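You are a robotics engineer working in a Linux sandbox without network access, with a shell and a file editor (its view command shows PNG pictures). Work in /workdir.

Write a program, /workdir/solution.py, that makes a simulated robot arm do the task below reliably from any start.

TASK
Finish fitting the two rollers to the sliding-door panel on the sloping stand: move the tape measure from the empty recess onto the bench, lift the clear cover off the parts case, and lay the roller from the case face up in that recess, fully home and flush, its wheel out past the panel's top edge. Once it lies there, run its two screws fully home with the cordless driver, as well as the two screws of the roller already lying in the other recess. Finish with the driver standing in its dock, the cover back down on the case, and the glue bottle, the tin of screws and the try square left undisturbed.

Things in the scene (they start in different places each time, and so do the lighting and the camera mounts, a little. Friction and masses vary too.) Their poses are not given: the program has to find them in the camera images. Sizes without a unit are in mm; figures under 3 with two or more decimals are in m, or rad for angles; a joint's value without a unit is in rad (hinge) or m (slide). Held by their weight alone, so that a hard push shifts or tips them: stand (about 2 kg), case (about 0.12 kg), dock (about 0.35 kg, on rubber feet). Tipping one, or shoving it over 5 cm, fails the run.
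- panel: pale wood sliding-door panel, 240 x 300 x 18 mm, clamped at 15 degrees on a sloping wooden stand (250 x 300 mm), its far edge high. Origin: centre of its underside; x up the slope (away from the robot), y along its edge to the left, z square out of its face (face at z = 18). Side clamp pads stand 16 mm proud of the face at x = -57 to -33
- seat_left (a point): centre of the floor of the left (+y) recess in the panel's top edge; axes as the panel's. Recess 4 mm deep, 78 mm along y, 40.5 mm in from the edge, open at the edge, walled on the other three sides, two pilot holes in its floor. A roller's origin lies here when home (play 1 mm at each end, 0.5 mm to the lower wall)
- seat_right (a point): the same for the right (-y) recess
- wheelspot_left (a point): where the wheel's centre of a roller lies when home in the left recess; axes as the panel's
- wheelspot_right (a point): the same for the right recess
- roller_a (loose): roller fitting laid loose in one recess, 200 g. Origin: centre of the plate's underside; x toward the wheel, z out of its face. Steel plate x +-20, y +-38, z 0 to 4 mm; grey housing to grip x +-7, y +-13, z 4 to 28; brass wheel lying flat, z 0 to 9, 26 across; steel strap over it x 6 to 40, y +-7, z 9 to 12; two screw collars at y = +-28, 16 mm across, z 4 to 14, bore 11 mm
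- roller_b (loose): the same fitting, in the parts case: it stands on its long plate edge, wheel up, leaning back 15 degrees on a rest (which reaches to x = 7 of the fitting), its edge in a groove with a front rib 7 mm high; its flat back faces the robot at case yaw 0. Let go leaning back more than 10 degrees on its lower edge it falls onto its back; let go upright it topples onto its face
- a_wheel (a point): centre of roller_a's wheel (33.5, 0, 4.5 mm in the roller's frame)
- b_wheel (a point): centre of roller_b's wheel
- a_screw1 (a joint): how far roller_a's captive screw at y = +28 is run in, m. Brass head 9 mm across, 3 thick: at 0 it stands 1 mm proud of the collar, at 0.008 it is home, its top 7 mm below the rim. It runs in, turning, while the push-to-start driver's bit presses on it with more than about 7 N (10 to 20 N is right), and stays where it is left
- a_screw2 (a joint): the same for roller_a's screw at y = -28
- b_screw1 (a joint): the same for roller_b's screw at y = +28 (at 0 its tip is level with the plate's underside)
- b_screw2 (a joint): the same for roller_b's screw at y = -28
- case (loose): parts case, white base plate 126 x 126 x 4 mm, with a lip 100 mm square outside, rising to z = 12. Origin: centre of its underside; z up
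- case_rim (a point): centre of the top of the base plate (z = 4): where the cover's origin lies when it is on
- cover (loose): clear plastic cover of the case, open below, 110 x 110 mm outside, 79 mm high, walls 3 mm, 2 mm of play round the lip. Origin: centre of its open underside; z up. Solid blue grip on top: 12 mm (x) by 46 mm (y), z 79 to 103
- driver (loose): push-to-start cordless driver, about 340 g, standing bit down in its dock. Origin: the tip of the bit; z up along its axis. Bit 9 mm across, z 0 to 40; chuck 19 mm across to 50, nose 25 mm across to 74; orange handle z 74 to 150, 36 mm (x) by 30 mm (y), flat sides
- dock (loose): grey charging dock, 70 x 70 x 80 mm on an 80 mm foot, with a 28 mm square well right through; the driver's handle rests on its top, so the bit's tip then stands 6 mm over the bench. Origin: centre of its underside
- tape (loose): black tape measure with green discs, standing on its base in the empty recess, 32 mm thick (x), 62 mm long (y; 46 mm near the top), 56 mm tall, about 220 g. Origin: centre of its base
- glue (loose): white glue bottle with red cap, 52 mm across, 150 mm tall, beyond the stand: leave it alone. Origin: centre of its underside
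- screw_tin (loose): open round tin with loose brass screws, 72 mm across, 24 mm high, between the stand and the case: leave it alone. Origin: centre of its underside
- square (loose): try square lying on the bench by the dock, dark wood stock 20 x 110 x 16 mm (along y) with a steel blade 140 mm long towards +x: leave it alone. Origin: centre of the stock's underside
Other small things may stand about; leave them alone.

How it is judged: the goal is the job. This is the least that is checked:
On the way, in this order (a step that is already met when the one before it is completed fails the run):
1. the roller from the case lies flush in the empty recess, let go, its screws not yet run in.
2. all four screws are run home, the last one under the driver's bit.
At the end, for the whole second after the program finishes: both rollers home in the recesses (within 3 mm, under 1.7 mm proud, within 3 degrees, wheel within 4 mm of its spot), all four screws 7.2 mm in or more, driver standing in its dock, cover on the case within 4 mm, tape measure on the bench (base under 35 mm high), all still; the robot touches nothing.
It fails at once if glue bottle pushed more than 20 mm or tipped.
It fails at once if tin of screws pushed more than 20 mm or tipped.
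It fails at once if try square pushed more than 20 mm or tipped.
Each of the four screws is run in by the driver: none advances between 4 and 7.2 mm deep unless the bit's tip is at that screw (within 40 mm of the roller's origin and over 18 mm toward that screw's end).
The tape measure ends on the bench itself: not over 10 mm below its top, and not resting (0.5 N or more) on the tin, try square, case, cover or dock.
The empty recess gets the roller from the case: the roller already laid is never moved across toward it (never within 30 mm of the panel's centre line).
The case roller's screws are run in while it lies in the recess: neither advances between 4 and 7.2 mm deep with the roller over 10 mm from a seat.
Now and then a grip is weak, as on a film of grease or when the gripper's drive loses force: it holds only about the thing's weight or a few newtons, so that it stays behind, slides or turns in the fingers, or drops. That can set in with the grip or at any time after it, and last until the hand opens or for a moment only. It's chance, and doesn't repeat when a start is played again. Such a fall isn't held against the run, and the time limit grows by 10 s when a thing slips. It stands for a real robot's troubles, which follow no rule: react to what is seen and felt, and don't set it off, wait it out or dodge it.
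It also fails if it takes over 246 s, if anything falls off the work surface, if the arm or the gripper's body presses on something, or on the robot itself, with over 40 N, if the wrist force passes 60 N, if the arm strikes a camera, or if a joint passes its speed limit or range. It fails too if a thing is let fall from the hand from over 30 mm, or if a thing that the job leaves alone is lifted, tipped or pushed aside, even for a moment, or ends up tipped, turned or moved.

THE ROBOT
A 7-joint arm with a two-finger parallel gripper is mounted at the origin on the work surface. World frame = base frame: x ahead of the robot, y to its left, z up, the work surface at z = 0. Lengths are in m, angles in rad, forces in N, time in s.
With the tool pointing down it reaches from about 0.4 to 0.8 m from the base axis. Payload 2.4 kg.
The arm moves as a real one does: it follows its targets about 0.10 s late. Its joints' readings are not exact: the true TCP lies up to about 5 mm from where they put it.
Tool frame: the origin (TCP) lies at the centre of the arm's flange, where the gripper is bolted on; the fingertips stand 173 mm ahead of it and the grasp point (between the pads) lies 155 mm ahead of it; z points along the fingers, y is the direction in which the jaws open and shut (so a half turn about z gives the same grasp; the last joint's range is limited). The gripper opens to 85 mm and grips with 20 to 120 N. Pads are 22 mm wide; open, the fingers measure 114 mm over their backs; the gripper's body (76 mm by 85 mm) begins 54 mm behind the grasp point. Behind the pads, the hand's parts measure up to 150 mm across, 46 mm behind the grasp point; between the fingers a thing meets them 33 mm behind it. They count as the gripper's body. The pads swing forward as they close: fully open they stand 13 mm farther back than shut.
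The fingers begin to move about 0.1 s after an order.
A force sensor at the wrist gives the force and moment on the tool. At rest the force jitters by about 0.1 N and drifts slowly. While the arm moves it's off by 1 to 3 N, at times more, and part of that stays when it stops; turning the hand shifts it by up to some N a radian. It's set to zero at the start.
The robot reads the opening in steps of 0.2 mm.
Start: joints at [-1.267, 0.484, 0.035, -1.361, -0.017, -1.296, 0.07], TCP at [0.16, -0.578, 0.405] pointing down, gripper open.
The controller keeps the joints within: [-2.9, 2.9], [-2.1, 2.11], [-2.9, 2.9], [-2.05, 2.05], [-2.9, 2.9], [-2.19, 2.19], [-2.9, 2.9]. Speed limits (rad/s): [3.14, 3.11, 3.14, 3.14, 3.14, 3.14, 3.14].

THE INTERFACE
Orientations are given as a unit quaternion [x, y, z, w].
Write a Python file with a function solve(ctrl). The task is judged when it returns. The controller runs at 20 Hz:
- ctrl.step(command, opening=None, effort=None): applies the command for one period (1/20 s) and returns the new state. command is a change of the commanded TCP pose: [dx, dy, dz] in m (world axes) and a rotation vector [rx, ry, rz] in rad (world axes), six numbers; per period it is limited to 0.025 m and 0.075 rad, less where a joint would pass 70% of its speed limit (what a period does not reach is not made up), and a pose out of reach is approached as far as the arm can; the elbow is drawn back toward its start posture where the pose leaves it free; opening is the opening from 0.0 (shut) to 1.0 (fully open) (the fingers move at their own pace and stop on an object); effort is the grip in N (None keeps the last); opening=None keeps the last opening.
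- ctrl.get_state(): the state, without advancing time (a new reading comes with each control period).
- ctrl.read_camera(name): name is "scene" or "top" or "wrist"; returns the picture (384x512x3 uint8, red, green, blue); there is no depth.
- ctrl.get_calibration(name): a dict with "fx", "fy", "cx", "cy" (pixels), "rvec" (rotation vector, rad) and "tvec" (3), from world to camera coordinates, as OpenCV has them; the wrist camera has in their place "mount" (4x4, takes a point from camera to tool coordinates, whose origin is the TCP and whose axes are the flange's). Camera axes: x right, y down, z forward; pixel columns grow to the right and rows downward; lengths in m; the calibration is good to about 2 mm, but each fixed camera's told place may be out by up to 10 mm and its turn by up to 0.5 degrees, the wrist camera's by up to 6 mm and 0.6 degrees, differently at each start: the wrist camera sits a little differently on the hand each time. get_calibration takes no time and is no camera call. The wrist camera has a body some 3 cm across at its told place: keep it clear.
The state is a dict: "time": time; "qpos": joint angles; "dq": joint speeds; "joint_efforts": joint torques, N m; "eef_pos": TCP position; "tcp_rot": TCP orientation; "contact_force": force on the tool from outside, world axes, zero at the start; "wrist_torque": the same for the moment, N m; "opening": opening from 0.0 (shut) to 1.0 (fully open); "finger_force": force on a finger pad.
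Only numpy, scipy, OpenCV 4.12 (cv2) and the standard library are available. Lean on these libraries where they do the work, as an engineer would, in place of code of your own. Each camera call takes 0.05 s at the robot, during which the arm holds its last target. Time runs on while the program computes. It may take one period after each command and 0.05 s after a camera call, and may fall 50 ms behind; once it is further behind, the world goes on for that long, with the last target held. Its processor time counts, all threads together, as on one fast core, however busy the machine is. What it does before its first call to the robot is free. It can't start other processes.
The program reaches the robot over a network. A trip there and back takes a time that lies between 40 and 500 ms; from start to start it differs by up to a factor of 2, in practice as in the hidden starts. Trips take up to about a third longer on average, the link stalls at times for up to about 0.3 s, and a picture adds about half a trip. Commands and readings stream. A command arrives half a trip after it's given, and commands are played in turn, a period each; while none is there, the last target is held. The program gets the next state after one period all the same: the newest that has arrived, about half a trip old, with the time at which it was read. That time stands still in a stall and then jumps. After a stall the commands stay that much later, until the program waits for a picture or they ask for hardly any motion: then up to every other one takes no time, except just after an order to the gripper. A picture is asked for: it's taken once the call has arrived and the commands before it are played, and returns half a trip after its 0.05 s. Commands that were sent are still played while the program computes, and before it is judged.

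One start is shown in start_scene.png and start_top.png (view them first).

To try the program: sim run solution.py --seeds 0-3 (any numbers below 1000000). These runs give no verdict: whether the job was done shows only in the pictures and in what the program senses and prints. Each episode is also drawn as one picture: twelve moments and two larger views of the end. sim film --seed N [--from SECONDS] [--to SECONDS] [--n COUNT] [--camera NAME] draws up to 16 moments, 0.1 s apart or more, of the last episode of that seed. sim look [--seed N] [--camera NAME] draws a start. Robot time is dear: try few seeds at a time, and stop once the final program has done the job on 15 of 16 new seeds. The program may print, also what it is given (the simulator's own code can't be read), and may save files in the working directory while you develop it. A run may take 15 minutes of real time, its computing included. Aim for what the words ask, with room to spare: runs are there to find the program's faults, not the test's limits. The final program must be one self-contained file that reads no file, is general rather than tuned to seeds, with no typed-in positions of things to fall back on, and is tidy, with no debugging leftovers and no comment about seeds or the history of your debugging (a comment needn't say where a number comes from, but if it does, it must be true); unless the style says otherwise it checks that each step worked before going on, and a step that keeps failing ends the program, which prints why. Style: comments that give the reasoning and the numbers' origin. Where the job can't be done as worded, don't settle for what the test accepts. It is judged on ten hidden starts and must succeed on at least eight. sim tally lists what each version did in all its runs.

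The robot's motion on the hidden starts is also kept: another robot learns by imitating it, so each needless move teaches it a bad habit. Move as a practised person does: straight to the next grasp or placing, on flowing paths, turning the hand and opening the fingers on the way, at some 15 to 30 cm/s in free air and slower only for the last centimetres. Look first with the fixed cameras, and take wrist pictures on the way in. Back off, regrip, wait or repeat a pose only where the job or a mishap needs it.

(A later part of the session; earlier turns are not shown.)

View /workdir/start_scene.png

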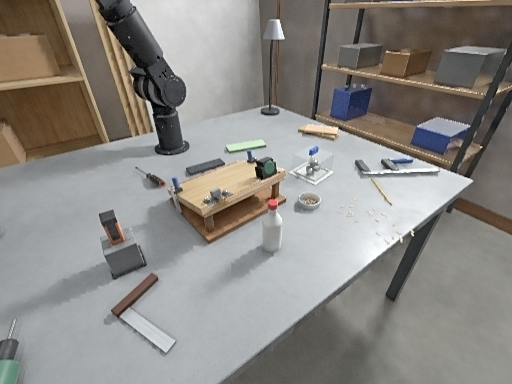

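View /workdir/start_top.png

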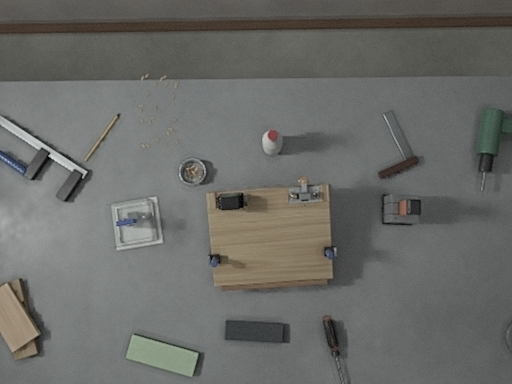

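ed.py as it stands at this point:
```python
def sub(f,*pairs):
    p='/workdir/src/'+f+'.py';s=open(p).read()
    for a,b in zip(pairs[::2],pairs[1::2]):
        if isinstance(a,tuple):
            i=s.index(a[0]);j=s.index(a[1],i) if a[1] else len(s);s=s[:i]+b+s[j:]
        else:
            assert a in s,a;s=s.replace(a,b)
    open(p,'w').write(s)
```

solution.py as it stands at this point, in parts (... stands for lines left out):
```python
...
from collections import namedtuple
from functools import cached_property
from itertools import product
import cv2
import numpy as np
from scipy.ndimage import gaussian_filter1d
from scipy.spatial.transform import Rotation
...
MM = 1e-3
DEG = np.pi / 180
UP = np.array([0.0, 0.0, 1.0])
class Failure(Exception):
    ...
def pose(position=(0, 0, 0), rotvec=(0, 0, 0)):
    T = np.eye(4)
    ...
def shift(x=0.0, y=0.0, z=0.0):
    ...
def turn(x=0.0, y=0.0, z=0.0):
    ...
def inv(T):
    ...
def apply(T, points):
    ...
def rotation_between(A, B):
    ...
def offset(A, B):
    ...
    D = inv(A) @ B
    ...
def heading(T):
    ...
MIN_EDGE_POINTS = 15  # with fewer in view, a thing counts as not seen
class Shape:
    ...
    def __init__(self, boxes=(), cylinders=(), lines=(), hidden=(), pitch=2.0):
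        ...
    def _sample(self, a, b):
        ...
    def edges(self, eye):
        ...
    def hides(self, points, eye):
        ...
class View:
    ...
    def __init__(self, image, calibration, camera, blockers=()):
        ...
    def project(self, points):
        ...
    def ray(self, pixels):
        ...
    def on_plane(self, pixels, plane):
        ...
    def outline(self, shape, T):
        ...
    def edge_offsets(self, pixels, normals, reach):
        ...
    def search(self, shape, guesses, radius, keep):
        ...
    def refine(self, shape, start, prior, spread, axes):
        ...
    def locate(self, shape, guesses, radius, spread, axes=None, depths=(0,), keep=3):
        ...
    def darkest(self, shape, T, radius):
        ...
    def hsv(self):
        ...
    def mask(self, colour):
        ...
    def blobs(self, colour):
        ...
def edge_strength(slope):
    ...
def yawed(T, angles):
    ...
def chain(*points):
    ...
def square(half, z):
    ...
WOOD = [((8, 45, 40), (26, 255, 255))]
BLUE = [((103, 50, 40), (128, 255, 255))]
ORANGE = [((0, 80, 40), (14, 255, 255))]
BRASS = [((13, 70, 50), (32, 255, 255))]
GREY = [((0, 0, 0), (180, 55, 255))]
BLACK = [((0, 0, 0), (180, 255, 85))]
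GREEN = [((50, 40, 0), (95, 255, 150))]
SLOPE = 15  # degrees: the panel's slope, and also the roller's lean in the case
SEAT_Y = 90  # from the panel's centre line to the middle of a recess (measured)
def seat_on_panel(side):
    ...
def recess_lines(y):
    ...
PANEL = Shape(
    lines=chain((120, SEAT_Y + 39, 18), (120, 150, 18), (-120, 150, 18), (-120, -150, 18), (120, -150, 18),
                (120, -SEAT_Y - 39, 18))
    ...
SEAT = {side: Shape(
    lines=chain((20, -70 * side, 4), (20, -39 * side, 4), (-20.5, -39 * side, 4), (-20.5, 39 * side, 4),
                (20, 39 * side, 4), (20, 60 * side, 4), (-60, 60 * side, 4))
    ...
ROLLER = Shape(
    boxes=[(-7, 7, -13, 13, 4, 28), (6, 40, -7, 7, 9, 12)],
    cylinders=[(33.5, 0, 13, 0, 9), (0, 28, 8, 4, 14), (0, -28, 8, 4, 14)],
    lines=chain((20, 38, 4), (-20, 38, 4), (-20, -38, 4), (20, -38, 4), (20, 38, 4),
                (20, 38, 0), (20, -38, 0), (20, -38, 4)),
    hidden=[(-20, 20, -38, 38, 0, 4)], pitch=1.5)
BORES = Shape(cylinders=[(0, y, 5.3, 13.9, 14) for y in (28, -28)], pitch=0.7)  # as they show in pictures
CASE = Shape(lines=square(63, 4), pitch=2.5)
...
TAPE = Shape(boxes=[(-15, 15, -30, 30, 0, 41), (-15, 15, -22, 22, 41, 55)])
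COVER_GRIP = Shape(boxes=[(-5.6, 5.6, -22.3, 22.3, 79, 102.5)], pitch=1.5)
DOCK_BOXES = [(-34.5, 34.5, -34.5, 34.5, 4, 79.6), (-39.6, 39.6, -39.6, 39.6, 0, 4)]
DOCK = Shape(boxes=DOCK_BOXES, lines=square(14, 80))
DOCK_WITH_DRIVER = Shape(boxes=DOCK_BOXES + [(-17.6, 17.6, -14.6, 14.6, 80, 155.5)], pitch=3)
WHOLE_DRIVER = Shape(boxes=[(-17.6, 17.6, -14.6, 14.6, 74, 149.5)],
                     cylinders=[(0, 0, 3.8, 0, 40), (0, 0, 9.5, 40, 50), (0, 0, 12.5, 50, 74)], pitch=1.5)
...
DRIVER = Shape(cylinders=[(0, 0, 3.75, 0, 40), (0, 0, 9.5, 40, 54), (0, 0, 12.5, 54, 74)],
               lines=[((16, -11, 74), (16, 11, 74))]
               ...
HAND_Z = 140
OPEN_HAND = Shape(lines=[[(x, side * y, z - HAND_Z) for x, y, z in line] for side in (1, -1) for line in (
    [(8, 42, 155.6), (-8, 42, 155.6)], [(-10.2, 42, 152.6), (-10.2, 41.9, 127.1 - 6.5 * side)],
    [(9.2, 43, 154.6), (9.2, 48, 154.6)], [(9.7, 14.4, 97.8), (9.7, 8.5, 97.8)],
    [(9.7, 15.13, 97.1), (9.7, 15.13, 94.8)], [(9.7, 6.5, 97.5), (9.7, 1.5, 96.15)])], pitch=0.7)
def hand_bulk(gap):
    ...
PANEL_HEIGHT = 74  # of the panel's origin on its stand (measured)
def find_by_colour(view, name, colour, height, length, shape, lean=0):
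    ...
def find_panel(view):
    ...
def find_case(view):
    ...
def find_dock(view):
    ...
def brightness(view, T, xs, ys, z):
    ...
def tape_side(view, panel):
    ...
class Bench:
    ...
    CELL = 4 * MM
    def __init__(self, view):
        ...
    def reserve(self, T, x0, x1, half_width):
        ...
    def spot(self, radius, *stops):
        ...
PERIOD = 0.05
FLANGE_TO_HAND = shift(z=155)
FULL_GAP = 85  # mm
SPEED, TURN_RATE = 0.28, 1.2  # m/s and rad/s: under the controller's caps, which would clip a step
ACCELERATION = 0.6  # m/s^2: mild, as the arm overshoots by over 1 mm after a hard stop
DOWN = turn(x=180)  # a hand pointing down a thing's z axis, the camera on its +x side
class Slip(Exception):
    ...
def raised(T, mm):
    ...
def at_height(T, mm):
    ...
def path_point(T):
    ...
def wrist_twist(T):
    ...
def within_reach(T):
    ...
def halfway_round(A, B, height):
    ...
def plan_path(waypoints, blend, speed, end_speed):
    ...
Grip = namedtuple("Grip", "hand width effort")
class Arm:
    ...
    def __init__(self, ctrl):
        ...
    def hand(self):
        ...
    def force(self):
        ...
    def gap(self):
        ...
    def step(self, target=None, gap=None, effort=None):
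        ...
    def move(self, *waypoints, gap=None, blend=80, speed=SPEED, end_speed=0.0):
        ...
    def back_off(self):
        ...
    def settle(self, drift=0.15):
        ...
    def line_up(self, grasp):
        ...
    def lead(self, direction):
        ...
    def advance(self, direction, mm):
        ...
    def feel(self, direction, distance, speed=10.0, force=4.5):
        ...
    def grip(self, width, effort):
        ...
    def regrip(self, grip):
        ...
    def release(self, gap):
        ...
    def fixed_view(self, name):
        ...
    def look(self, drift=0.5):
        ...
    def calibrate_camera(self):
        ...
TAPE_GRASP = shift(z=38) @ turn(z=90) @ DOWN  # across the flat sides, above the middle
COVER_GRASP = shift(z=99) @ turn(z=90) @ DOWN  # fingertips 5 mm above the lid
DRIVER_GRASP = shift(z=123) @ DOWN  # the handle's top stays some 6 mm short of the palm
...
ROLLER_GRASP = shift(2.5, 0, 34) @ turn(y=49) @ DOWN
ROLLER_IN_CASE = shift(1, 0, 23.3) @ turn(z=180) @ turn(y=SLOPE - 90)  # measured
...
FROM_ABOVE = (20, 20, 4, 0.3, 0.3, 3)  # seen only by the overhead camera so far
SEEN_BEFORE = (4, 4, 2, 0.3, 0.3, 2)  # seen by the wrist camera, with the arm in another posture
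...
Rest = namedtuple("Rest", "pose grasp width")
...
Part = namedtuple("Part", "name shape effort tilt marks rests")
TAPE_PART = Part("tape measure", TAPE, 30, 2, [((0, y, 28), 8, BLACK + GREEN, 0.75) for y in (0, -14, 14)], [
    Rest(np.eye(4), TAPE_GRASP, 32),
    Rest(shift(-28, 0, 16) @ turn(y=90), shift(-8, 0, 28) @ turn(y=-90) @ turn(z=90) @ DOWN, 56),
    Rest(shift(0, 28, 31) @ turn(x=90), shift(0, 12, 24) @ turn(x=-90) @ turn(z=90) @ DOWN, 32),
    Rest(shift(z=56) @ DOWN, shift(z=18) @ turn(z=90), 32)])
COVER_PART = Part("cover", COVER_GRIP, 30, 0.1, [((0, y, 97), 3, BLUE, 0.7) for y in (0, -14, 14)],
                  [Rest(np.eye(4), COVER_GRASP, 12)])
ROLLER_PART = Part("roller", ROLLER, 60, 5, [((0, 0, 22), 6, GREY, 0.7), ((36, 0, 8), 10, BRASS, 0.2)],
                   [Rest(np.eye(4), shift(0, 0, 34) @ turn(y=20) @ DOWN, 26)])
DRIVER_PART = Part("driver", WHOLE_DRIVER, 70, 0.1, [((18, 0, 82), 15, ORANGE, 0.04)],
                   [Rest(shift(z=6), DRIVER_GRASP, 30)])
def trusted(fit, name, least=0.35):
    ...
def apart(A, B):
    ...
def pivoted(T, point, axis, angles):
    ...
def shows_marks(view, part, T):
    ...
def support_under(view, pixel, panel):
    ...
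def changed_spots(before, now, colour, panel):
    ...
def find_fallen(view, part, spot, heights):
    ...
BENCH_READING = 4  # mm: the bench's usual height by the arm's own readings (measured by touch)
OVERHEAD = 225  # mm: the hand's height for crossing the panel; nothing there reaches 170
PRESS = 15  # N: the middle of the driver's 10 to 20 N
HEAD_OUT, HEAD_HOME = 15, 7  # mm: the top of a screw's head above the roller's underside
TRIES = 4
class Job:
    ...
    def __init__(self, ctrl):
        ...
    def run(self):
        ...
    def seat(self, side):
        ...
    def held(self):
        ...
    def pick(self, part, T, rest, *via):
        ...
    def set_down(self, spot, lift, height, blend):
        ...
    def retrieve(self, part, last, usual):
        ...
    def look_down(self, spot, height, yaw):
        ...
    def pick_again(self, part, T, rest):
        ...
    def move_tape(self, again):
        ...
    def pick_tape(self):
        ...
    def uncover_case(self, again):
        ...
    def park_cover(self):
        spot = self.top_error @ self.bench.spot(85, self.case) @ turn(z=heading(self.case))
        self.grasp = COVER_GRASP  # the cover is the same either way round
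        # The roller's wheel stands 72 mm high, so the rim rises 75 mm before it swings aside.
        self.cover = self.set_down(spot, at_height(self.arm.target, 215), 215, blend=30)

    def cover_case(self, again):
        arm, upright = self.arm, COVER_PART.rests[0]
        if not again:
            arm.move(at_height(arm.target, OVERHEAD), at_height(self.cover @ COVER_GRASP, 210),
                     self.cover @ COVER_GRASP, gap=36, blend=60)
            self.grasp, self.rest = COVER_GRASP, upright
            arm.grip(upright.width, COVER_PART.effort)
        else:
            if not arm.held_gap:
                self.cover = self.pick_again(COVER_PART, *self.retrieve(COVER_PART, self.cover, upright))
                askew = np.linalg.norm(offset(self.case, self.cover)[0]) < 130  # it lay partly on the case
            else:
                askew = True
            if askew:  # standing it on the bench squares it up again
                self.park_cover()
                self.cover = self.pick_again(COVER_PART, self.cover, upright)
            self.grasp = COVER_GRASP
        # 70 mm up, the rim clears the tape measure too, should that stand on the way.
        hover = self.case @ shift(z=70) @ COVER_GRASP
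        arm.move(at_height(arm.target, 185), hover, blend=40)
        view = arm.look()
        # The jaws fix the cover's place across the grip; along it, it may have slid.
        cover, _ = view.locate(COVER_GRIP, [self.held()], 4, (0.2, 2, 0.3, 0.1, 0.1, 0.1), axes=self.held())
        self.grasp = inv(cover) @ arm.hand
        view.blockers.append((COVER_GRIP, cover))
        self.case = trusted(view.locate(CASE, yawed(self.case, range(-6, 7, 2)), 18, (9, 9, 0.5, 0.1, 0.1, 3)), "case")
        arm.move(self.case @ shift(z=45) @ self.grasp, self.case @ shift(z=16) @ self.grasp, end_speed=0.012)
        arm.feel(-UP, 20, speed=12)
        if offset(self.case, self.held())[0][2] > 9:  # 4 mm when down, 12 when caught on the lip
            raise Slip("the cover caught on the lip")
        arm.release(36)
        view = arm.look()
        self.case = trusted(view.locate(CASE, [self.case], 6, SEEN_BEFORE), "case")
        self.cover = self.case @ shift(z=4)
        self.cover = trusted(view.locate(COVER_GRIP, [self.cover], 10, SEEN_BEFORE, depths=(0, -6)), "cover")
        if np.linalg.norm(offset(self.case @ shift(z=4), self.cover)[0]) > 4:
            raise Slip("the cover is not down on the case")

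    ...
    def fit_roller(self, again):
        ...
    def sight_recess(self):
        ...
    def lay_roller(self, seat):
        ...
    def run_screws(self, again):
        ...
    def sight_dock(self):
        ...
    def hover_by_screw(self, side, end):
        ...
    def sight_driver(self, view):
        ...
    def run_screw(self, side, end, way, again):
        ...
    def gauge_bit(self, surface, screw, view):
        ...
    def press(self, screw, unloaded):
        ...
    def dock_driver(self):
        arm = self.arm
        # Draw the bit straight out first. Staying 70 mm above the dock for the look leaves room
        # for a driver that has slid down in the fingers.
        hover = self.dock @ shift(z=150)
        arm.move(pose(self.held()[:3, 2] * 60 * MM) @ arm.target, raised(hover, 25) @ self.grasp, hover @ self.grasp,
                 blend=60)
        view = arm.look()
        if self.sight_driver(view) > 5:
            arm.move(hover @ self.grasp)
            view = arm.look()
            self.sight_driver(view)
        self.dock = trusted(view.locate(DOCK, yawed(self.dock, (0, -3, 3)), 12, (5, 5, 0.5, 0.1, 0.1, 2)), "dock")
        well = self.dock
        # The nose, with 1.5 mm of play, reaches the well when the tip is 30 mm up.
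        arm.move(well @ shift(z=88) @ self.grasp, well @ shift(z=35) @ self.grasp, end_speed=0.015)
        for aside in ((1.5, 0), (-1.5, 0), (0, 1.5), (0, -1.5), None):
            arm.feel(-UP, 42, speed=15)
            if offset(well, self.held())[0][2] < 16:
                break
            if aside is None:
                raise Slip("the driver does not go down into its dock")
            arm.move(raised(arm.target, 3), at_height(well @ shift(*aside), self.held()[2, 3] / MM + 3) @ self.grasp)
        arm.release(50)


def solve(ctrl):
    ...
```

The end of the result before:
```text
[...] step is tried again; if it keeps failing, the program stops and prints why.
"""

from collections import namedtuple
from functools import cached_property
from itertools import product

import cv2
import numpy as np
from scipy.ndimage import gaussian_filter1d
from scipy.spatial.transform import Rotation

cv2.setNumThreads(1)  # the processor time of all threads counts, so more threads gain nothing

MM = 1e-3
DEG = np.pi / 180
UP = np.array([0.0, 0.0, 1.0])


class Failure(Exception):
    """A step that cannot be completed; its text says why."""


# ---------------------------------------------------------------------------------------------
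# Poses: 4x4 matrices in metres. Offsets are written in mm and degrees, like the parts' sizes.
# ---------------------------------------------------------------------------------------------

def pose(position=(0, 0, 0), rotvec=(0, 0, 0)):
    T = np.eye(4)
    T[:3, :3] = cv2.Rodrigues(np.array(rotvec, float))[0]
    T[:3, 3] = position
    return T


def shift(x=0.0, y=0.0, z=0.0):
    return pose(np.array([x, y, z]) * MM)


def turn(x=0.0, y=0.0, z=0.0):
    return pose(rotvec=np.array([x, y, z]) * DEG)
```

```bash
cd /workdir && export OPENBLAS_NUM_THREADS=1 && python3 - <<'E'
from ed import sub
sub('e_job',"so the rim rises 75 mm before it swings aside.","so the rim rises over 75 mm before it swings aside.",
"# 70 mm up, the rim clears the tape measure too, should that stand on the way.","# Carried 70 to 80 mm up, the rim clears the tape measure (56 mm), should that stand on the way.",
"""        well = self.dock
""","",
"arm.move(well @ shift(z=88) @ self.grasp, well @ shift(z=35) @ self.grasp","arm.move(self.dock @ shift(z=88) @ self.grasp, self.dock @ shift(z=35) @ self.grasp",
"offset(well, ","offset(self.dock, ",
"            arm.move(raised(arm.target, 3), at_height(well @ shift(*aside), self.held()[2, 3] / MM + 3) @ self.grasp)",
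"            beside = at_height(self.dock @ shift(*aside), self.held()[2, 3] / MM + 3)\n            arm.move(raised(arm.target, 3), beside @ self.grasp)")
E
cat src/*.py | grep -v '#D$' > solution.py; awk 'length>120' solution.py; grep -n '\bwell\b' solution.py; python3 -m pyflakes solution.py 2>&1 | head; md5sum solution.py
sim run solution.py --seeds 200-207 > f.txt; cp f.txt f200.txt; cat f.txt
```

```bash
cd /workdir && sed -n 50,700p solution.py | head -c 29000
```

```text
843:    changed = (np.abs(now.smooth * gain - before.smooth).max(2) > 22).astype(np.uint8)  # well above the noise
1197:            # The bit leaves the well after 74 mm, before the path starts to bend.
1328:        # The nose, with 1.5 mm of play, reaches the well when the tip is 30 mm up.
a30e0de8ea91d6a895fb4897b82f4fbd  solution.py
seed 200: ran (67.5 s, 0.46 s of it while the program computed)
  peaks (forces smoothed over 0.04 s; joint_speed as a share of its limit): {'wrist_N': 22.32, 'joint_speed': 0.41}
  printed:
    screw 1 stopped 7.8 mm in
    screw 2 stopped 8.1 mm in
    screw 3 stopped 8.1 mm in
    screw 4 stopped 8.0 mm in
    Done: both rollers are screwed home, the driver is docked and the case is covered.
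seed 201: ran (69.58 s, 0.64 s of it while the program computed)
  peaks (forces smoothed over 0.04 s; joint_speed as a share of its limit): {'wrist_N': 32.54, 'joint_speed': 0.4}
  printed:
    screw 1 stopped 7.8 mm in
    screw 2 stopped 8.0 mm in
    screw 3 stopped 7.9 mm in
    screw 4 stopped 7.9 mm in
    Done: both rollers are screwed home, the driver is docked and the case is covered.
seed 202: ran (66.41 s, 0.47 s of it while the program computed)
  peaks (forces smoothed over 0.04 s; joint_speed as a share of its limit): {'wrist_N': 14.3, 'joint_speed': 0.4}
  printed:
    screw 1 stopped 7.8 mm in
    screw 2 stopped 7.9 mm in
    screw 3 stopped 7.6 mm in
    screw 4 stopped 7.8 mm in
    Done: both rollers are screwed home, the driver is docked and the case is covered.
seed 203: ran (65.17 s, 0.33 s of it while the program computed)
  peaks (forces smoothed over 0.04 s; joint_speed as a share of its limit): {'wrist_N': 12.65, 'joint_speed': 0.45}
  printed:
    screw 1 stopped 7.9 mm in
    screw 2 stopped 8.0 mm in
    screw 3 stopped 7.9 mm in
    screw 4 stopped 7.9 mm in
    Done: both rollers are screwed home, the driver is docked and the case is covered.
seed 204: ran (77.03 s, 0.63 s of it while the program computed)
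  peaks (forces smoothed over 0.04 s; joint_speed as a share of its limit): {'wrist_N': 17.79, 'joint_speed': 0.42}
  printed:
    at 12.4 s the grip went weak: gripping again
    uncover_case, try 1, at 14.1 s: it slipped out of the fingers
    at 38.4 s the grip went weak: gripping again
    screw 1 stopped 7.9 mm in
    screw 2 stopped 8.0 mm in
    screw 3 stopped 7.9 mm in
    screw 4 stopped 7.9 mm in
    Done: both rollers are screwed home, the driver is docked and the case is covered.
seed 205: ran (69.05 s, 0.54 s of it while the program computed)
  peaks (forces smoothed over 0.04 s; joint_speed as a share of its limit): {'wrist_N': 18.86, 'joint_speed': 0.4}
  printed:
    screw 1 stopped 7.8 mm in
    screw 2 stopped 7.9 mm in
    screw 3 stopped 7.7 mm in
    screw 4 stopped 7.8 mm in
    Done: both rollers are screwed home, the driver is docked and the case is covered.
seed 206: ran (73.45 s, 0.87 s of it while the program computed)
  peaks (forces smoothed over 0.04 s; joint_speed as a share of its limit): {'wrist_N': 14.01, 'joint_speed': 0.44}
  printed:
    screw 1 stopped 7.8 mm in
    screw 2 stopped 8.1 mm in
    screw 3 stopped 8.2 mm in
    screw 4 stopped 8.1 mm in
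    Done: both rollers are screwed home, the driver is docked and the case is covered.
seed 207: ran (66.25 s, 0.33 s of it while the program computed)
  peaks (forces smoothed over 0.04 s; joint_speed as a share of its limit): {'wrist_N': 15.72, 'joint_speed': 0.43}
  printed:
    screw 1 stopped 7.8 mm in
    screw 2 stopped 8.1 mm in
    screw 3 stopped 8.0 mm in
    screw 4 stopped 8.0 mm in
    Done: both rollers are screwed home, the driver is docked and the case is covered.
seed 200 drawn, picture: /workdir/pics/film_73_200.png
seed 201 drawn, picture: /workdir/pics/film_73_201.png
seed 202 drawn, picture: /workdir/pics/film_73_202.png
seed 203 drawn, picture: /workdir/pics/film_73_203.png
seed 204 drawn, picture: /workdir/pics/film_73_204.png
seed 205 drawn, picture: /workdir/pics/film_73_205.png
seed 206 drawn, picture: /workdir/pics/film_73_206.png
seed 207 drawn, picture: /workdir/pics/film_73_207.png
8 run
```

```text

def inv(T):
    return np.linalg.inv(T)


def apply(T, points):
    return np.asarray(points) @ T[:3, :3].T + T[:3, 3]


def rotation_between(A, B):
    """Rotation vector, in world axes, that turns pose A into pose B."""
    return Rotation.from_matrix(B[:3, :3] @ A[:3, :3].T).as_rotvec()


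def offset(A, B):
    """Pose B seen from pose A: position in mm, rotation vector in degrees."""
    D = inv(A) @ B
    return D[:3, 3] / MM, Rotation.from_matrix(D[:3, :3]).as_rotvec() / DEG


def heading(T):
    """Yaw in degrees, taken from the y axis, which stays level when a thing slopes or leans."""
    return np.arctan2(-T[0, 1], T[1, 1]) / DEG


# ---------------------------------------------------------------------------------------------
# Measuring poses: the visible edges of a solid model are fitted to the edges in a picture.
# ---------------------------------------------------------------------------------------------

MIN_EDGE_POINTS = 15  # with fewer in view, a thing counts as not seen


class Shape:
    """Boxes (x0, x1, y0, y1, z0, z1), upright cylinders (x, y, radius, z0, z1) and lines, in mm.

    `hidden` boxes only block the view. Edges are sampled about every `pitch` mm.
    """

    def __init__(self, boxes=(), cylinders=(), lines=(), hidden=(), pitch=2.0):
        self.boxes = np.array([*boxes, *hidden], float).reshape(-1, 3, 2) * MM
        self.cylinders = np.array(cylinders, float).reshape(-1, 5) * MM
        self.pitch = pitch * MM
        segments = [np.array(line, float) * MM for line in lines]
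        for box in self.boxes[:len(boxes)]:
            for corner in np.ndindex(2, 2, 2):
                for axis in np.flatnonzero(np.array(corner) == 0):
                    ends = np.tile(box[[0, 1, 2], corner], (2, 1))
                    ends[1, axis] = box[axis, 1]
                    segments.append(ends)
        samples = [np.empty((0, 6))] + [self._sample(a, b) for a, b in segments]
        for x, y, radius, z0, z1 in self.cylinders:
            a = np.linspace(0, 2 * np.pi, max(16, int(2 * np.pi * radius / self.pitch)), endpoint=False)
            c, s = np.cos(a), np.sin(a)
            samples += [np.c_[x + radius * c, y + radius * s, z + 0 * a, -s, c, 0 * a] for z in (z0, z1)]
        self.samples = np.vstack(samples)

    def _sample(self, a, b):
        length = np.linalg.norm(b - a)
        n = max(1, int(length / self.pitch))
        return np.c_[a + np.outer((np.arange(n) + 0.5) / n, b - a), np.tile((b - a) / length, (n, 1))]

    def edges(self, eye):
        """Edge points and their directions, with the cylinders' outlines as seen from `eye`."""
        samples = [self.samples]
        for x, y, radius, z0, z1 in self.cylinders:
            dx, dy = eye[0] - x, eye[1] - y
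            if np.hypot(dx, dy) > 2 * radius:
                for a in np.arctan2(dy, dx) + np.array([-1, 1]) * np.arccos(radius / np.hypot(dx, dy)):
                    rim = x + radius * np.cos(a), y + radius * np.sin(a)
                    samples.append(self._sample(np.array([*rim, z0]), np.array([*rim, z1])))
        samples = np.vstack(samples)
        return samples[:, :3], samples[:, 3:]

    def hides(self, points, eye):
        """Which points the solids hide from `eye`. Each is shrunk a hair to spare its own edges."""
        hair = 0.05 * MM
        ray = eye - points
        ray[np.abs(ray) < 1e-9] = 1e-9
        t0 = (self.boxes[:, :, 0, None] + hair - points.T) / ray.T
        t1 = (self.boxes[:, :, 1, None] - hair - points.T) / ray.T
        enter, leave = np.minimum(t0, t1).max(1), np.maximum(t0, t1).min(1)
        hidden = (np.maximum(enter, 0) < np.minimum(leave, 1)).any(0)
        a = (ray[:, :2] ** 2).sum(1)
        for x, y, radius, z0, z1 in self.cylinders:
            p = points[:, :2] - (x, y)
            b = (p * ray[:, :2]).sum(1)
            root = np.sqrt(np.maximum(b * b - a * ((p * p).sum(1) - (radius - hair) ** 2), 0))
            t0, t1 = (z0 + hair - points[:, 2]) / ray[:, 2], (z1 - hair - points[:, 2]) / ray[:, 2]
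            enter = np.maximum((-b - root) / a, np.minimum(t0, t1))
            leave = np.minimum((-b + root) / a, np.maximum(t0, t1))
            hidden |= np.maximum(enter, 0) < leave
        return hidden


class View:
    """One picture, the pose of the camera that took it, and the (shape, pose) pairs in the way."""

    def __init__(self, image, calibration, camera, blockers=()):
        self.image = image
        self.smooth = cv2.GaussianBlur(image.astype(np.float32), (0, 0), 0.7)
        self.focal = np.array([calibration["fx"], calibration["fy"]])
        self.centre = np.array([calibration["cx"], calibration["cy"]])
        self.camera = camera
        self.blockers = list(blockers)

    def project(self, points):
        p = (np.asarray(points) - self.camera[:3, 3]) @ self.camera[:3, :3]
        return p[..., :2] / np.maximum(p[..., 2:], 1e-3) * self.focal + self.centre

    def ray(self, pixels):
        p = (np.asarray(pixels, float) - self.centre) / self.focal
        return np.concatenate([p, np.ones_like(p[..., :1])], -1) @ self.camera[:3, :3].T

    def on_plane(self, pixels, plane):
        """Where the pixels' rays meet the x-y plane of the pose `plane`."""
        eye, ray, normal = self.camera[:3, 3], self.ray(pixels), plane[:3, 2]
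        return eye + ray * ((plane[:3, 3] - eye) @ normal / (ray @ normal))[..., None]

    def outline(self, shape, T):
        """The shape's visible edge points at pose T: world positions, pixels and pixel normals."""
        eye = apply(inv(T), self.camera[:3, 3])
        points, along = shape.edges(eye)
        seen = ~shape.hides(points, eye)
        points, along = apply(T, points[seen]), along[seen] @ T[:3, :3].T
        pixels = self.project(points)
        tangent = self.project(points + along * MM) - pixels
        length = np.linalg.norm(tangent, axis=1)
        seen = ((pixels > 4) & (pixels < np.array(self.image.shape[1::-1]) - 5)).all(1)
        seen &= length > 0.2 * np.median(length)  # an edge seen end-on has no direction
        for other, place in self.blockers:
            back = inv(place)
            seen &= ~other.hides(apply(back, points), apply(back, self.camera[:3, 3]))
        normals = tangent[seen, ::-1] * (-1, 1) / length[seen, None]
        return points[seen], pixels[seen], normals

    def edge_offsets(self, pixels, normals, reach):
        """Distance along each normal to the likeliest edge within `reach` pixels, and its weight."""
        steps = np.arange(-reach - 1, reach + 1.01, 0.5)
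        line = pixels[:, None] + steps[:, None] * normals[:, None]
        beside = (normals[:, ::-1] * (-1, 1))[:, None]
        profile = sum(cv2.remap(self.smooth, (line + k * beside).astype(np.float32), None, cv2.INTER_LINEAR,
                                borderMode=cv2.BORDER_REPLICATE) for k in (-1.2, 0, 1.2)) / 3
        slope = np.sqrt(((profile[:, 2:] - profile[:, :-2]) ** 2).mean(2))  # grey levels per pixel
        left, mid, right = slope[:, :-2], slope[:, 1:-1], slope[:, 2:]
        strength = edge_strength(mid) * (mid >= left) * (mid > right)
        best = np.arange(len(pixels)), (strength * np.exp(-(steps[2:-2] / reach) ** 2)).argmax(1)
        bend = np.minimum(left[best] - 2 * mid[best] + right[best], -1e-6)
        peak = np.clip(0.25 * (left[best] - right[best]) / bend, -0.25, 0.25)  # top of a parabola
        return steps[2:-2][best[1]] + peak, strength[best]

    def search(self, shape, guesses, radius, keep):
        """Slide each guessed pose up to `radius` mm across the picture; return the `keep` best.

        Each comes with the index of its guess.
        """
        origin = guesses[0][:3, 3]
        depth = (origin - self.camera[:3, 3]) @ self.camera[:3, 2]
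        r = int(np.clip(radius * MM * self.focal[0] / max(depth, 0.05), 1, 80))
        outlines = [(i, *self.outline(shape, T)[1:]) for i, T in enumerate(guesses)]
        outlines = [o for o in outlines if len(o[1]) >= MIN_EDGE_POINTS]
        if not outlines:
            return [(0, guesses[0])]
        everything = np.vstack([o[1] for o in outlines])
        lo, hi = everything.min(0).astype(int), everything.max(0).astype(int) + 2 * r + 2
        patch = cv2.copyMakeBorder(self.smooth, r, r, r, r, cv2.BORDER_REPLICATE)[lo[1]:hi[1], lo[0]:hi[0]]
        gx, gy = (cv2.Sobel(patch, cv2.CV_32F, i, 1 - i, scale=1 / 8) for i in (1, 0))
        xx, xy, yy = (cv2.transform(g, np.full((1, 3), 1 / 3)) for g in (gx * gx, gx * gy, gy * gy))
        maps = []  # edge strength across each of 8 directions, counting only edges that run that way
        for a in np.arange(8) * np.pi / 8:
            c, s = float(np.cos(a)), float(np.sin(a))
            across = np.abs(c * c * xx + 2 * c * s * xy + s * s * yy)
            maps.append(edge_strength(np.sqrt(across)) * (across / (xx + yy + 1e-3)) ** 3)
        results = []
        for i, pixels, normals in outlines:
            bins = np.rint(np.arctan2(normals[:, 1], normals[:, 0]) * 8 / np.pi).astype(int) % 8
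            score = np.zeros((2 * r + 1, 2 * r + 1), np.float32)
            for (u, v), k in zip((np.rint(pixels).astype(int) - lo).tolist(), bins.tolist()):
                score += maps[k][v:v + 2 * r + 1, u:u + 2 * r + 1]
            _, top, _, where = cv2.minMaxLoc(score)
            across = self.camera[:3, :2] @ ((np.array(where) - r) / self.focal * depth)
            results.append((top / len(pixels), i, pose(across) @ guesses[i]))
        return [result[1:] for result in sorted(results, key=lambda result: -result[0])[:keep]]

    def refine(self, shape, start, prior, spread, axes):
        """Robust Gauss-Newton fit. Returns the pose and the share of its edges that were found.

        `spread` says how far the pose may be from `prior`: three mm and three degrees along the
        axes of the pose `axes` (the world's if None).
        """
        T = start.copy()
        frame = np.kron(np.eye(2), np.eye(3) if axes is None else axes[:3, :3].T)
        stiffness = frame / (np.array(spread) * np.repeat([MM, DEG], 3))[:, None]
        for reach in (3, 2, 2, 1.5):
            points, pixels, normals = self.outline(shape, T)
            if len(points) < MIN_EDGE_POINTS:
                return T, 0.0
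            error, strength = self.edge_offsets(pixels, normals, reach)
            gradient = np.stack([((self.project(points + d * 1e-5) - pixels) * normals).sum(1) / 1e-5
                                 for d in np.eye(3)], 1)
            J = np.c_[gradient, np.cross(points - T[:3, 3], gradient)]
            pull = stiffness @ np.r_[prior[:3, 3] - T[:3, 3], rotation_between(T, prior)]
            step = np.zeros(6)
            for scale in np.array([1, 0.5, 0.25, 0.25]) * reach:
                # Neighbouring points share their errors, so each counts as good to a whole pixel only.
                weight = strength / (1 + ((error - J @ step) / scale) ** 2) ** 2
                step = np.linalg.solve(J.T * weight @ J + stiffness.T @ stiffness,
                                       J.T @ (weight * error) + stiffness.T @ pull)
            T[:3, :3] = pose(rotvec=step[3:])[:3, :3] @ T[:3, :3]
            T[:3, 3] += step[:3]
        return T, float(np.mean((strength > 0.15) & (np.abs(error - J @ step) < 0.8)))

    def locate(self, shape, guesses, radius, spread, axes=None, depths=(0,), keep=3):
        """Search round the guesses, refine the best few, and return the best (pose, share of edges).

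        Parallel edges a few mm apart make false fits, so each guess is also tried `depths` mm
        farther along the line of sight: only the right scale matches all the edges at once.
        """
        sight = guesses[0][:3, 3] - self.camera[:3, 3]
        starts = [pose(sight / np.linalg.norm(sight) * d * MM) @ T for T in guesses for d in depths]
        per_guess = len(depths)
        if radius * MM > 0.07 * np.linalg.norm(sight):  # so wide that the perspective changes: search it in tiles
            tiles = [self.camera[:3, :2] @ (u, v) * radius * MM / 2 for u in (-1, 1) for v in (-1, 1)]
            starts = [pose(tile) @ T for T in starts for tile in [np.zeros(3)] + tiles]
            per_guess, radius = per_guess * 5, radius * 0.55
        return max((self.refine(shape, T, guesses[i // per_guess], spread, axes)
                    for i, T in self.search(shape, starts, radius, keep)), key=lambda fit: fit[1])

    def darkest(self, shape, T, radius):
        """Slide a black thing up to `radius` mm on its base, until its silhouette covers the darkest patch."""
        pixels = np.rint(self.project(apply(T, shape.samples[:, :3]))).astype(np.int32)
        corner = pixels.min(0) - 4
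        silhouette = np.zeros((pixels.max(0) + 5 - corner)[::-1], np.float32)
        cv2.fillConvexPoly(silhouette, cv2.convexHull(pixels - corner), 1)
        depth = (T[:3, 3] - self.camera[:3, 3]) @ self.camera[:3, 2]
        r = int(radius * MM * self.focal[0] / depth)
        size = np.array(silhouette.shape[::-1])
        patch = cv2.getRectSubPix(self.smooth[..., 0], (size + 2 * r).tolist(), (corner + (size - 1) / 2).tolist())
        where = cv2.minMaxLoc(cv2.matchTemplate(patch, silhouette, cv2.TM_CCOEFF))[2]
        return pose(self.on_plane(self.project(T[:3, 3]) + where - r, T) - T[:3, 3]) @ T

    @cached_property
    def hsv(self):
        return cv2.cvtColor(self.smooth.astype(np.uint8), cv2.COLOR_RGB2HSV)

    def mask(self, colour):
        """The pixels within any of the colour's (lowest, highest) pairs of OpenCV hue, saturation and value."""
        return np.maximum.reduce([cv2.inRange(self.hsv, *limits) for limits in colour])

    def blobs(self, colour):
        """The pixels of each patch of the colour, largest first."""
        _, labels, stats, _ = cv2.connectedComponentsWithStats(self.mask(colour), connectivity=4)
        order = 1 + np.argsort(-stats[1:, cv2.CC_STAT_AREA])
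        return [np.argwhere(labels[y:y + h, x:x + w] == i)[:, ::-1] + (x, y)
                for i, (x, y, w, h, area) in zip(order, stats[order]) if area >= 15]


def edge_strength(slope):
    """0 for camera noise (under 1.5 grey levels per pixel), nearing 1 for any clear edge."""
    slope = np.maximum(slope - 1.5, 0)
    return slope / (slope + 5)


def yawed(T, angles):
    """Copies of a pose, turned about the vertical through its origin."""
    return [pose(T[:3, 3]) @ turn(z=a) @ pose(-T[:3, 3]) @ T for a in angles]


# ---------------------------------------------------------------------------------------------
# The parts. Sizes are the job description's, except those marked as measured in wrist pictures.
# ---------------------------------------------------------------------------------------------

def chain(*points):
    return list(zip(points, points[1:]))


def square(half, z):
    return chain((half, half, z), (-half, half, z), (-half, -half, z), (half, -half, z), (half, half, z))


# Colours, as wide ranges of OpenCV hue, saturation and value. They only nominate; edges decide.
WOOD = [((8, 45, 40), (26, 255, 255))]
BLUE = [((103, 50, 40), (128, 255, 255))]
ORANGE = [((0, 80, 40), (14, 255, 255))]
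BRASS = [((13, 70, 50), (32, 255, 255))]
GREY = [((0, 0, 0), (180, 55, 255))]
BLACK = [((0, 0, 0), (180, 255, 85))]
GREEN = [((50, 40, 0), (95, 255, 150))]

SLOPE = 15  # degrees: the panel's slope, and also the roller's lean in the case
SEAT_Y = 90  # from the panel's centre line to the middle of a recess (measured)


def seat_on_panel(side):
    """A roller's home: its 40 mm plate ends at the top edge (x = 120), 4 mm below the face."""
    return shift(100, side * SEAT_Y, 14)


def recess_lines(y):
    """A recess's rim, and the notch that it cuts into the panel's top edge."""
    return chain((120, y - 39, 18), (79.5, y - 39, 18), (79.5, y + 39, 18), (120, y + 39, 18),
                 (120, y + 39, 14), (120, y - 39, 14), (120, y - 39, 18))


PANEL = Shape(
    lines=chain((120, SEAT_Y + 39, 18), (120, 150, 18), (-120, 150, 18), (-120, -150, 18), (120, -150, 18),
                (120, -SEAT_Y - 39, 18))
    + chain((120, 39 - SEAT_Y, 18), (120, SEAT_Y - 39, 18)) + recess_lines(SEAT_Y) + recess_lines(-SEAT_Y),
    hidden=[(-120, 120, -150, 150, 0, 14), (-120, 79.5, -150, 150, 0, 18),
            (0, 120, 39 - SEAT_Y, SEAT_Y - 39, 0, 18), (0, 120, SEAT_Y + 39, 150, 0, 18),
            (0, 120, -150, -SEAT_Y - 39, 0, 18), (-59, -31, 128, 165, 0, 45), (-59, -31, -165, -128, 0, 45)],
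    pitch=2.5)
# One recess with the panel's corner beside it, in the seat's frame; the pilot holes' size is measured.
SEAT = {side: Shape(
    lines=chain((20, -70 * side, 4), (20, -39 * side, 4), (-20.5, -39 * side, 4), (-20.5, 39 * side, 4),
                (20, 39 * side, 4), (20, 60 * side, 4), (-60, 60 * side, 4))
    + [((20, y, 0), (20, y, 4)) for y in (-39, 39)]
    + [((20, 39, 0), (20, -39, 0)), ((20, 60 * side, 4), (20, 60 * side, -14))],
    cylinders=[(0, 28, 3.2, -5, 0), (0, -28, 3.2, -5, 0)], hidden=[(-100, 20, -60, 60, -14, 0)], pitch=1)
    for side in (1, -1)}
ROLLER = Shape(
    boxes=[(-7, 7, -13, 13, 4, 28), (6, 40, -7, 7, 9, 12)],
    cylinders=[(33.5, 0, 13, 0, 9), (0, 28, 8, 4, 14), (0, -28, 8, 4, 14)],
    lines=chain((20, 38, 4), (-20, 38, 4), (-20, -38, 4), (20, -38, 4), (20, 38, 4),
                (20, 38, 0), (20, -38, 0), (20, -38, 4)),
    hidden=[(-20, 20, -38, 38, 0, 4)], pitch=1.5)
BORES = Shape(cylinders=[(0, y, 5.3, 13.9, 14) for y in (28, -28)], pitch=0.7)  # as they show in pictures
CASE = Shape(lines=square(63, 4), pitch=2.5)
# These have rounded edges, so that they show up to 1 mm smaller than their stated sizes (measured).
TAPE = Shape(boxes=[(-15, 15, -30, 30, 0, 41), (-15, 15, -22, 22, 41, 55)])
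COVER_GRIP = Shape(boxes=[(-5.6, 5.6, -22.3, 22.3, 79, 102.5)], pitch=1.5)
DOCK_BOXES = [(-34.5, 34.5, -34.5, 34.5, 4, 79.6), (-39.6, 39.6, -39.6, 39.6, 0, 4)]
DOCK = Shape(boxes=DOCK_BOXES, lines=square(14, 80))
DOCK_WITH_DRIVER = Shape(boxes=DOCK_BOXES + [(-17.6, 17.6, -14.6, 14.6, 80, 155.5)], pitch=3)
WHOLE_DRIVER = Shape(boxes=[(-17.6, 17.6, -14.6, 14.6, 74, 149.5)],
                     cylinders=[(0, 0, 3.8, 0, 40), (0, 0, 9.5, 40, 50), (0, 0, 12.5, 50, 74)], pitch=1.5)
# The driver as the wrist camera sees it in the hand (measured): the bit, the chuck and nose, the
# handle's rounded lower edge and the black inlay on its front.
DRIVER = Shape(cylinders=[(0, 0, 3.75, 0, 40), (0, 0, 9.5, 40, 54), (0, 0, 12.5, 54, 74)],
               lines=[((16, -11, 74), (16, 11, 74))]
               + chain((17.5, -8.55, 128), (17.5, -8.55, 90), (17.5, 8.55, 90), (17.5, 8.55, 128)),
               hidden=[(-16, 16, -15, 15, 74, 150)], pitch=1)

# The outline of the fully open hand (pad edges, then the notched palm), measured in wrist
# pictures. It is centred between the pads, HAND_Z ahead of the flange.
HAND_Z = 140
OPEN_HAND = Shape(lines=[[(x, side * y, z - HAND_Z) for x, y, z in line] for side in (1, -1) for line in (
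    [(8, 42, 155.6), (-8, 42, 155.6)], [(-10.2, 42, 152.6), (-10.2, 41.9, 127.1 - 6.5 * side)],
    [(9.2, 43, 154.6), (9.2, 48, 154.6)], [(9.7, 14.4, 97.8), (9.7, 8.5, 97.8)],
    [(9.7, 15.13, 97.1), (9.7, 15.13, 94.8)], [(9.7, 6.5, 97.5), (9.7, 1.5, 96.15)])], pitch=0.7)


def hand_bulk(gap):
    """Generous boxes round the fingers and their links, which hide part of every wrist picture."""
    return Shape(hidden=[(-13, 12, gap / 2 - 1, gap / 2 + 16, 100, 173),
                         (-13, 12, -gap / 2 - 16, 1 - gap / 2, 100, 173), (-20, 21, -80, 80, 60, 130)])


# ---------------------------------------------------------------------------------------------
# The overhead picture: rough places (2.5 mm per pixel, up to 20 mm of calibration error).
# ---------------------------------------------------------------------------------------------

PANEL_HEIGHT = 74  # of the panel's origin on its stand (measured)


def find_by_colour(view, name, colour, height, length, shape, lean=0):
    """Try `shape` under every patch of the colour whose length (mm) at that height suits it."""
    fits = [(None, 0.0)]
    for blob in view.blobs(colour):
        hull = cv2.convexHull(blob.astype(np.int32))[:, 0]
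        centre, size, angle = cv2.minAreaRect((view.on_plane(hull, shift(z=height))[:, :2] / MM).astype(np.float32))
        if length[0] < max(size) < length[1] and 300 < np.hypot(*centre) < 800:  # within reach
            T = shift(*centre, PANEL_HEIGHT if lean else 0) @ turn(y=-lean)
            # Only a large patch gives a usable yaw. Everything faces the robot within 45 degrees.
            angles = (angle + 45) % 90 - 45 + np.arange(-3, 4, 1.5) if max(size) > 200 else range(-40, 41, 5)
            fits.append(view.locate(shape, yawed(T, angles), 30, (20, 20, 1, 0.1, 0.1, 5), keep=1))
            if fits[-1][1] > 0.72:  # other things of the same colour show about half the edges
                break
    T, share = max(fits, key=lambda fit: fit[1])
    if share < 0.55:
        raise Failure(f"the {name} is not to be seen from above")
    return T


def find_panel(view):
    return find_by_colour(view, "panel", WOOD, PANEL_HEIGHT + 18, (260, 380), PANEL, SLOPE)


def find_case(view):
    return find_by_colour(view, "parts case", BLUE, 100, (25, 75), CASE)


def find_dock(view):
    return find_by_colour(view, "driver in its dock", ORANGE, 115, (15, 70), DOCK_WITH_DRIVER)


def brightness(view, T, xs, ys, z):
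    """Median grey level over a grid of points (mm) in the frame T."""
    points = apply(T, np.array([(x, y, z) for x in xs for y in ys]) * MM)
    pixels = view.project(points).astype(np.float32)[None]
    return float(np.median(cv2.remap(view.smooth, pixels, None, cv2.INTER_LINEAR).mean(2)))


def tape_side(view, panel):
    """+1 if the black tape measure stands in the left recess, -1 if in the right."""
    return min((1, -1), key=lambda side: brightness(view, panel @ seat_on_panel(side),
                                                    range(-10, 11, 4), range(-18, 19, 4), 56))


class Bench:
    """A map of the bare bench within reach, for choosing where to put things down."""

    CELL = 4 * MM

    def __init__(self, view):
        self.grid = np.stack(np.meshgrid(np.arange(0.15, 0.9, self.CELL), np.arange(-0.7, 0.7, self.CELL), [0.0],
                                         indexing="ij"), -1)[:, :, 0]
        plan = cv2.remap(view.smooth, view.project(self.grid).astype(np.float32), None, cv2.INTER_LINEAR)
        # The bench is plain and its lighting soft, so whatever lies on it shows as a sharp edge.
        contrast = cv2.morphologyEx(plan, cv2.MORPH_GRADIENT, np.ones((3, 3))).max(2)
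        edges = (contrast > 0.14 * np.median(plan)).astype(np.uint8)
        _, labels = cv2.connectedComponents(1 - edges, connectivity=4)
        self.free = labels == 1 + np.bincount(labels.ravel())[1:].argmax()

    def reserve(self, T, x0, x1, half_width):
        """Mark a rectangle (mm, in the level frame of T) as taken."""
        p = apply(inv(pose(T[:3, 3]) @ turn(z=heading(T))), self.grid) / MM
        self.free &= ~((p[..., 0] > x0) & (p[..., 0] < x1) & (np.abs(p[..., 1]) < half_width))

    def spot(self, radius, *stops):
        """The spot with `radius` mm clear round it that lies nearest the stops before and after."""
        room = cv2.distanceTransform(np.pad(self.free, 1).astype(np.uint8), cv2.DIST_L2, 5)[1:-1, 1:-1] * self.CELL
        reach = np.linalg.norm(self.grid, axis=2)
        cost = sum(np.linalg.norm(self.grid[..., :2] - T[:2, 3], axis=2) for T in stops)
        cost += 20 * np.maximum((radius + 20) * MM - room, 0)  # go out of the way for 20 mm to spare
        cost[(room < radius * MM) | (reach < 0.465) | (reach > 0.75)] = np.inf  # the elbow's stop is at 0.44 m
        if not np.isfinite(cost.min()):
            raise Failure("there is no free spot on the bench")
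        return pose(self.grid[np.unravel_index(cost.argmin(), cost.shape)])


# ---------------------------------------------------------------------------------------------
# The arm. A "hand" pose has the tool's axes and its origin at the grasp point between the pads.
# ---------------------------------------------------------------------------------------------

PERIOD = 0.05
FLANGE_TO_HAND = shift(z=155)
FULL_GAP = 85  # mm
SPEED, TURN_RATE = 0.28, 1.2  # m/s and rad/s: under the controller's caps, which would clip a step
ACCELERATION = 0.6  # m/s^2: mild, as the arm overshoots by over 1 mm after a hard stop
DOWN = turn(x=180)  # a hand pointing down a thing's z axis, the camera on its +x side


class Slip(Exception):
    """A grasp or a placing went wrong in a way that another try can put right."""


def raised(T, mm):
    return shift(z=mm) @ T


def at_height(T, mm):
    return raised(T, mm - T[2, 3] / MM)


def path_point(T):
    """A hand pose as position, tilt from the vertical and yaw, for interpolating paths.

    The last joint is at mid-range with the camera facing away from the base, so yaw is unwrapped
    about that direction and no path turns through the joint's stops.
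    """
    axis = np.cross(UP, -T[:3, 2])
    tilt = axis / (np.linalg.norm(axis) + 1e-12) * np.arctan2(np.linalg.norm(axis), -T[2, 2])
    level = pose(rotvec=-tilt) @ T
    bearing = np.arctan2(T[1, 3], T[0, 3])
    yaw = bearing + (np.arctan2(level[1, 0], level[0, 0]) - bearing + np.pi) % (2 * np.pi) - np.pi
    return np.r_[T[:3, 3], tilt[:2], yaw]


def wrist_twist(T):
    """About how far (degrees) the last joint is from mid-range with the hand at T."""
    return (path_point(T)[5] - np.arctan2(T[1, 3], T[0, 3])) / DEG


def within_reach(T):
    """Shoulder height (268 mm), wrist to grasp point (296) and arm length (847) were fitted to joint readings."""
    stretch = np.linalg.norm((T @ shift(z=-296))[:3, 3] / MM - 268 * UP)
    return 445 < stretch < 840 and abs(wrist_twist(T)) < 163


def halfway_round(A, B, height):
    """A waypoint that keeps a long swing from A to B from cutting in toward the base."""
    p = (path_point(A) + path_point(B)) / 2
    reach = (np.hypot(*A[:2, 3]) + np.hypot(*B[:2, 3])) / 2
    return pose((*p[:2] * reach / np.hypot(*p[:2]), height * MM), UP * p[5]) @ DOWN


def plan_path(waypoints, blend, speed, end_speed):
    """Hand poses, one per period, along the waypoints with corners rounded over up to `blend` m."""
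    corners = np.array([path_point(T) for T in waypoints])
    points = [corners[0]]
    t = np.linspace(0, 1, 25)[1:, None]
    for i in range(1, len(corners) - 1):
        # The first and last legs stay straight for at least 40% of their length.
        enter, leave = (corners[i] + (corners[j] - corners[i]) * min(
            0.6 if j in (0, len(corners) - 1) else 0.5,
            blend / (np.linalg.norm((corners[j] - corners[i])[:3]) + 1e-9)) for j in (i - 1, i + 1))
        points += list(points[-1] + t * (enter - points[-1]))
        points += list((1 - t) ** 2 * enter + 2 * t * (1 - t) * corners[i] + t ** 2 * leave)
    points = np.array(points + list(points[-1] + t * (corners[-1] - points[-1])))
    # Turning counts as distance, so that one speed profile limits both.
    steps = np.diff(points, axis=0) * np.repeat([1, SPEED / TURN_RATE], 3)
    length = np.maximum(np.linalg.norm(steps[:, :3], axis=1), np.linalg.norm(steps[:, 3:], axis=1))
    moving = length > 1e-8
    if not moving.any():
        return [waypoints[-1]]
    points, steps, length = points[np.r_[True, moving]], steps[moving], length[moving]
    bend = np.linalg.norm(np.diff(steps / length[:, None], axis=0), axis=1) * 2 / (length[1:] + length[:-1])
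    v = np.r_[0, np.minimum(speed, np.sqrt(2 * ACCELERATION / (bend + 1e-9))), end_speed]
    for i in range(len(length)):
        v[i + 1] = min(v[i + 1], np.sqrt(v[i] ** 2 + 2 * ACCELERATION * length[i]))
    for i in reversed(range(len(length))):
        v[i] = min(v[i], np.sqrt(v[i + 1] ** 2 + 2 * ACCELERATION * length[i]))
    times = np.r_[0, np.cumsum(2 * length / (v[1:] + v[:-1]))]
    ticks = np.linspace(0, times[-1], int(np.ceil(times[-1] / PERIOD)) + 1)
    if not end_speed:
        ticks = np.r_[ticks, times[-1]]
    samples = np.column_stack([np.interp(ticks, times, column) for column in points.T])
    samples = gaussian_filter1d(samples, 1, axis=0, mode="nearest")  # takes the jerk out
    return [pose(p[:3], (*p[3:5], 0)) @ turn(z=p[5] / DEG) @ DOWN for p in samples[:-1]] + [waypoints[-1]]


Grip = namedtuple("Grip", "hand width effort")


class Arm:
    """Motion, touch, gripper and cameras."""

    def __init__(self, ctrl):
        self.ctrl = ctrl
        self.state = ctrl.get_state()
        self.target = self.hand
        self.fresh = True  # False while the link stalls and the readings stand still
        self.held_gap = None  # the jaws' gap on the thing they hold
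        self.last_grip = None  # kept until the thing has been carried off
        self.calibration = {name: ctrl.get_calibration(name) for name in ("top", "scene", "wrist")}
        self.mount = np.array(self.calibration["wrist"]["mount"])

    @property
    def hand(self):
```

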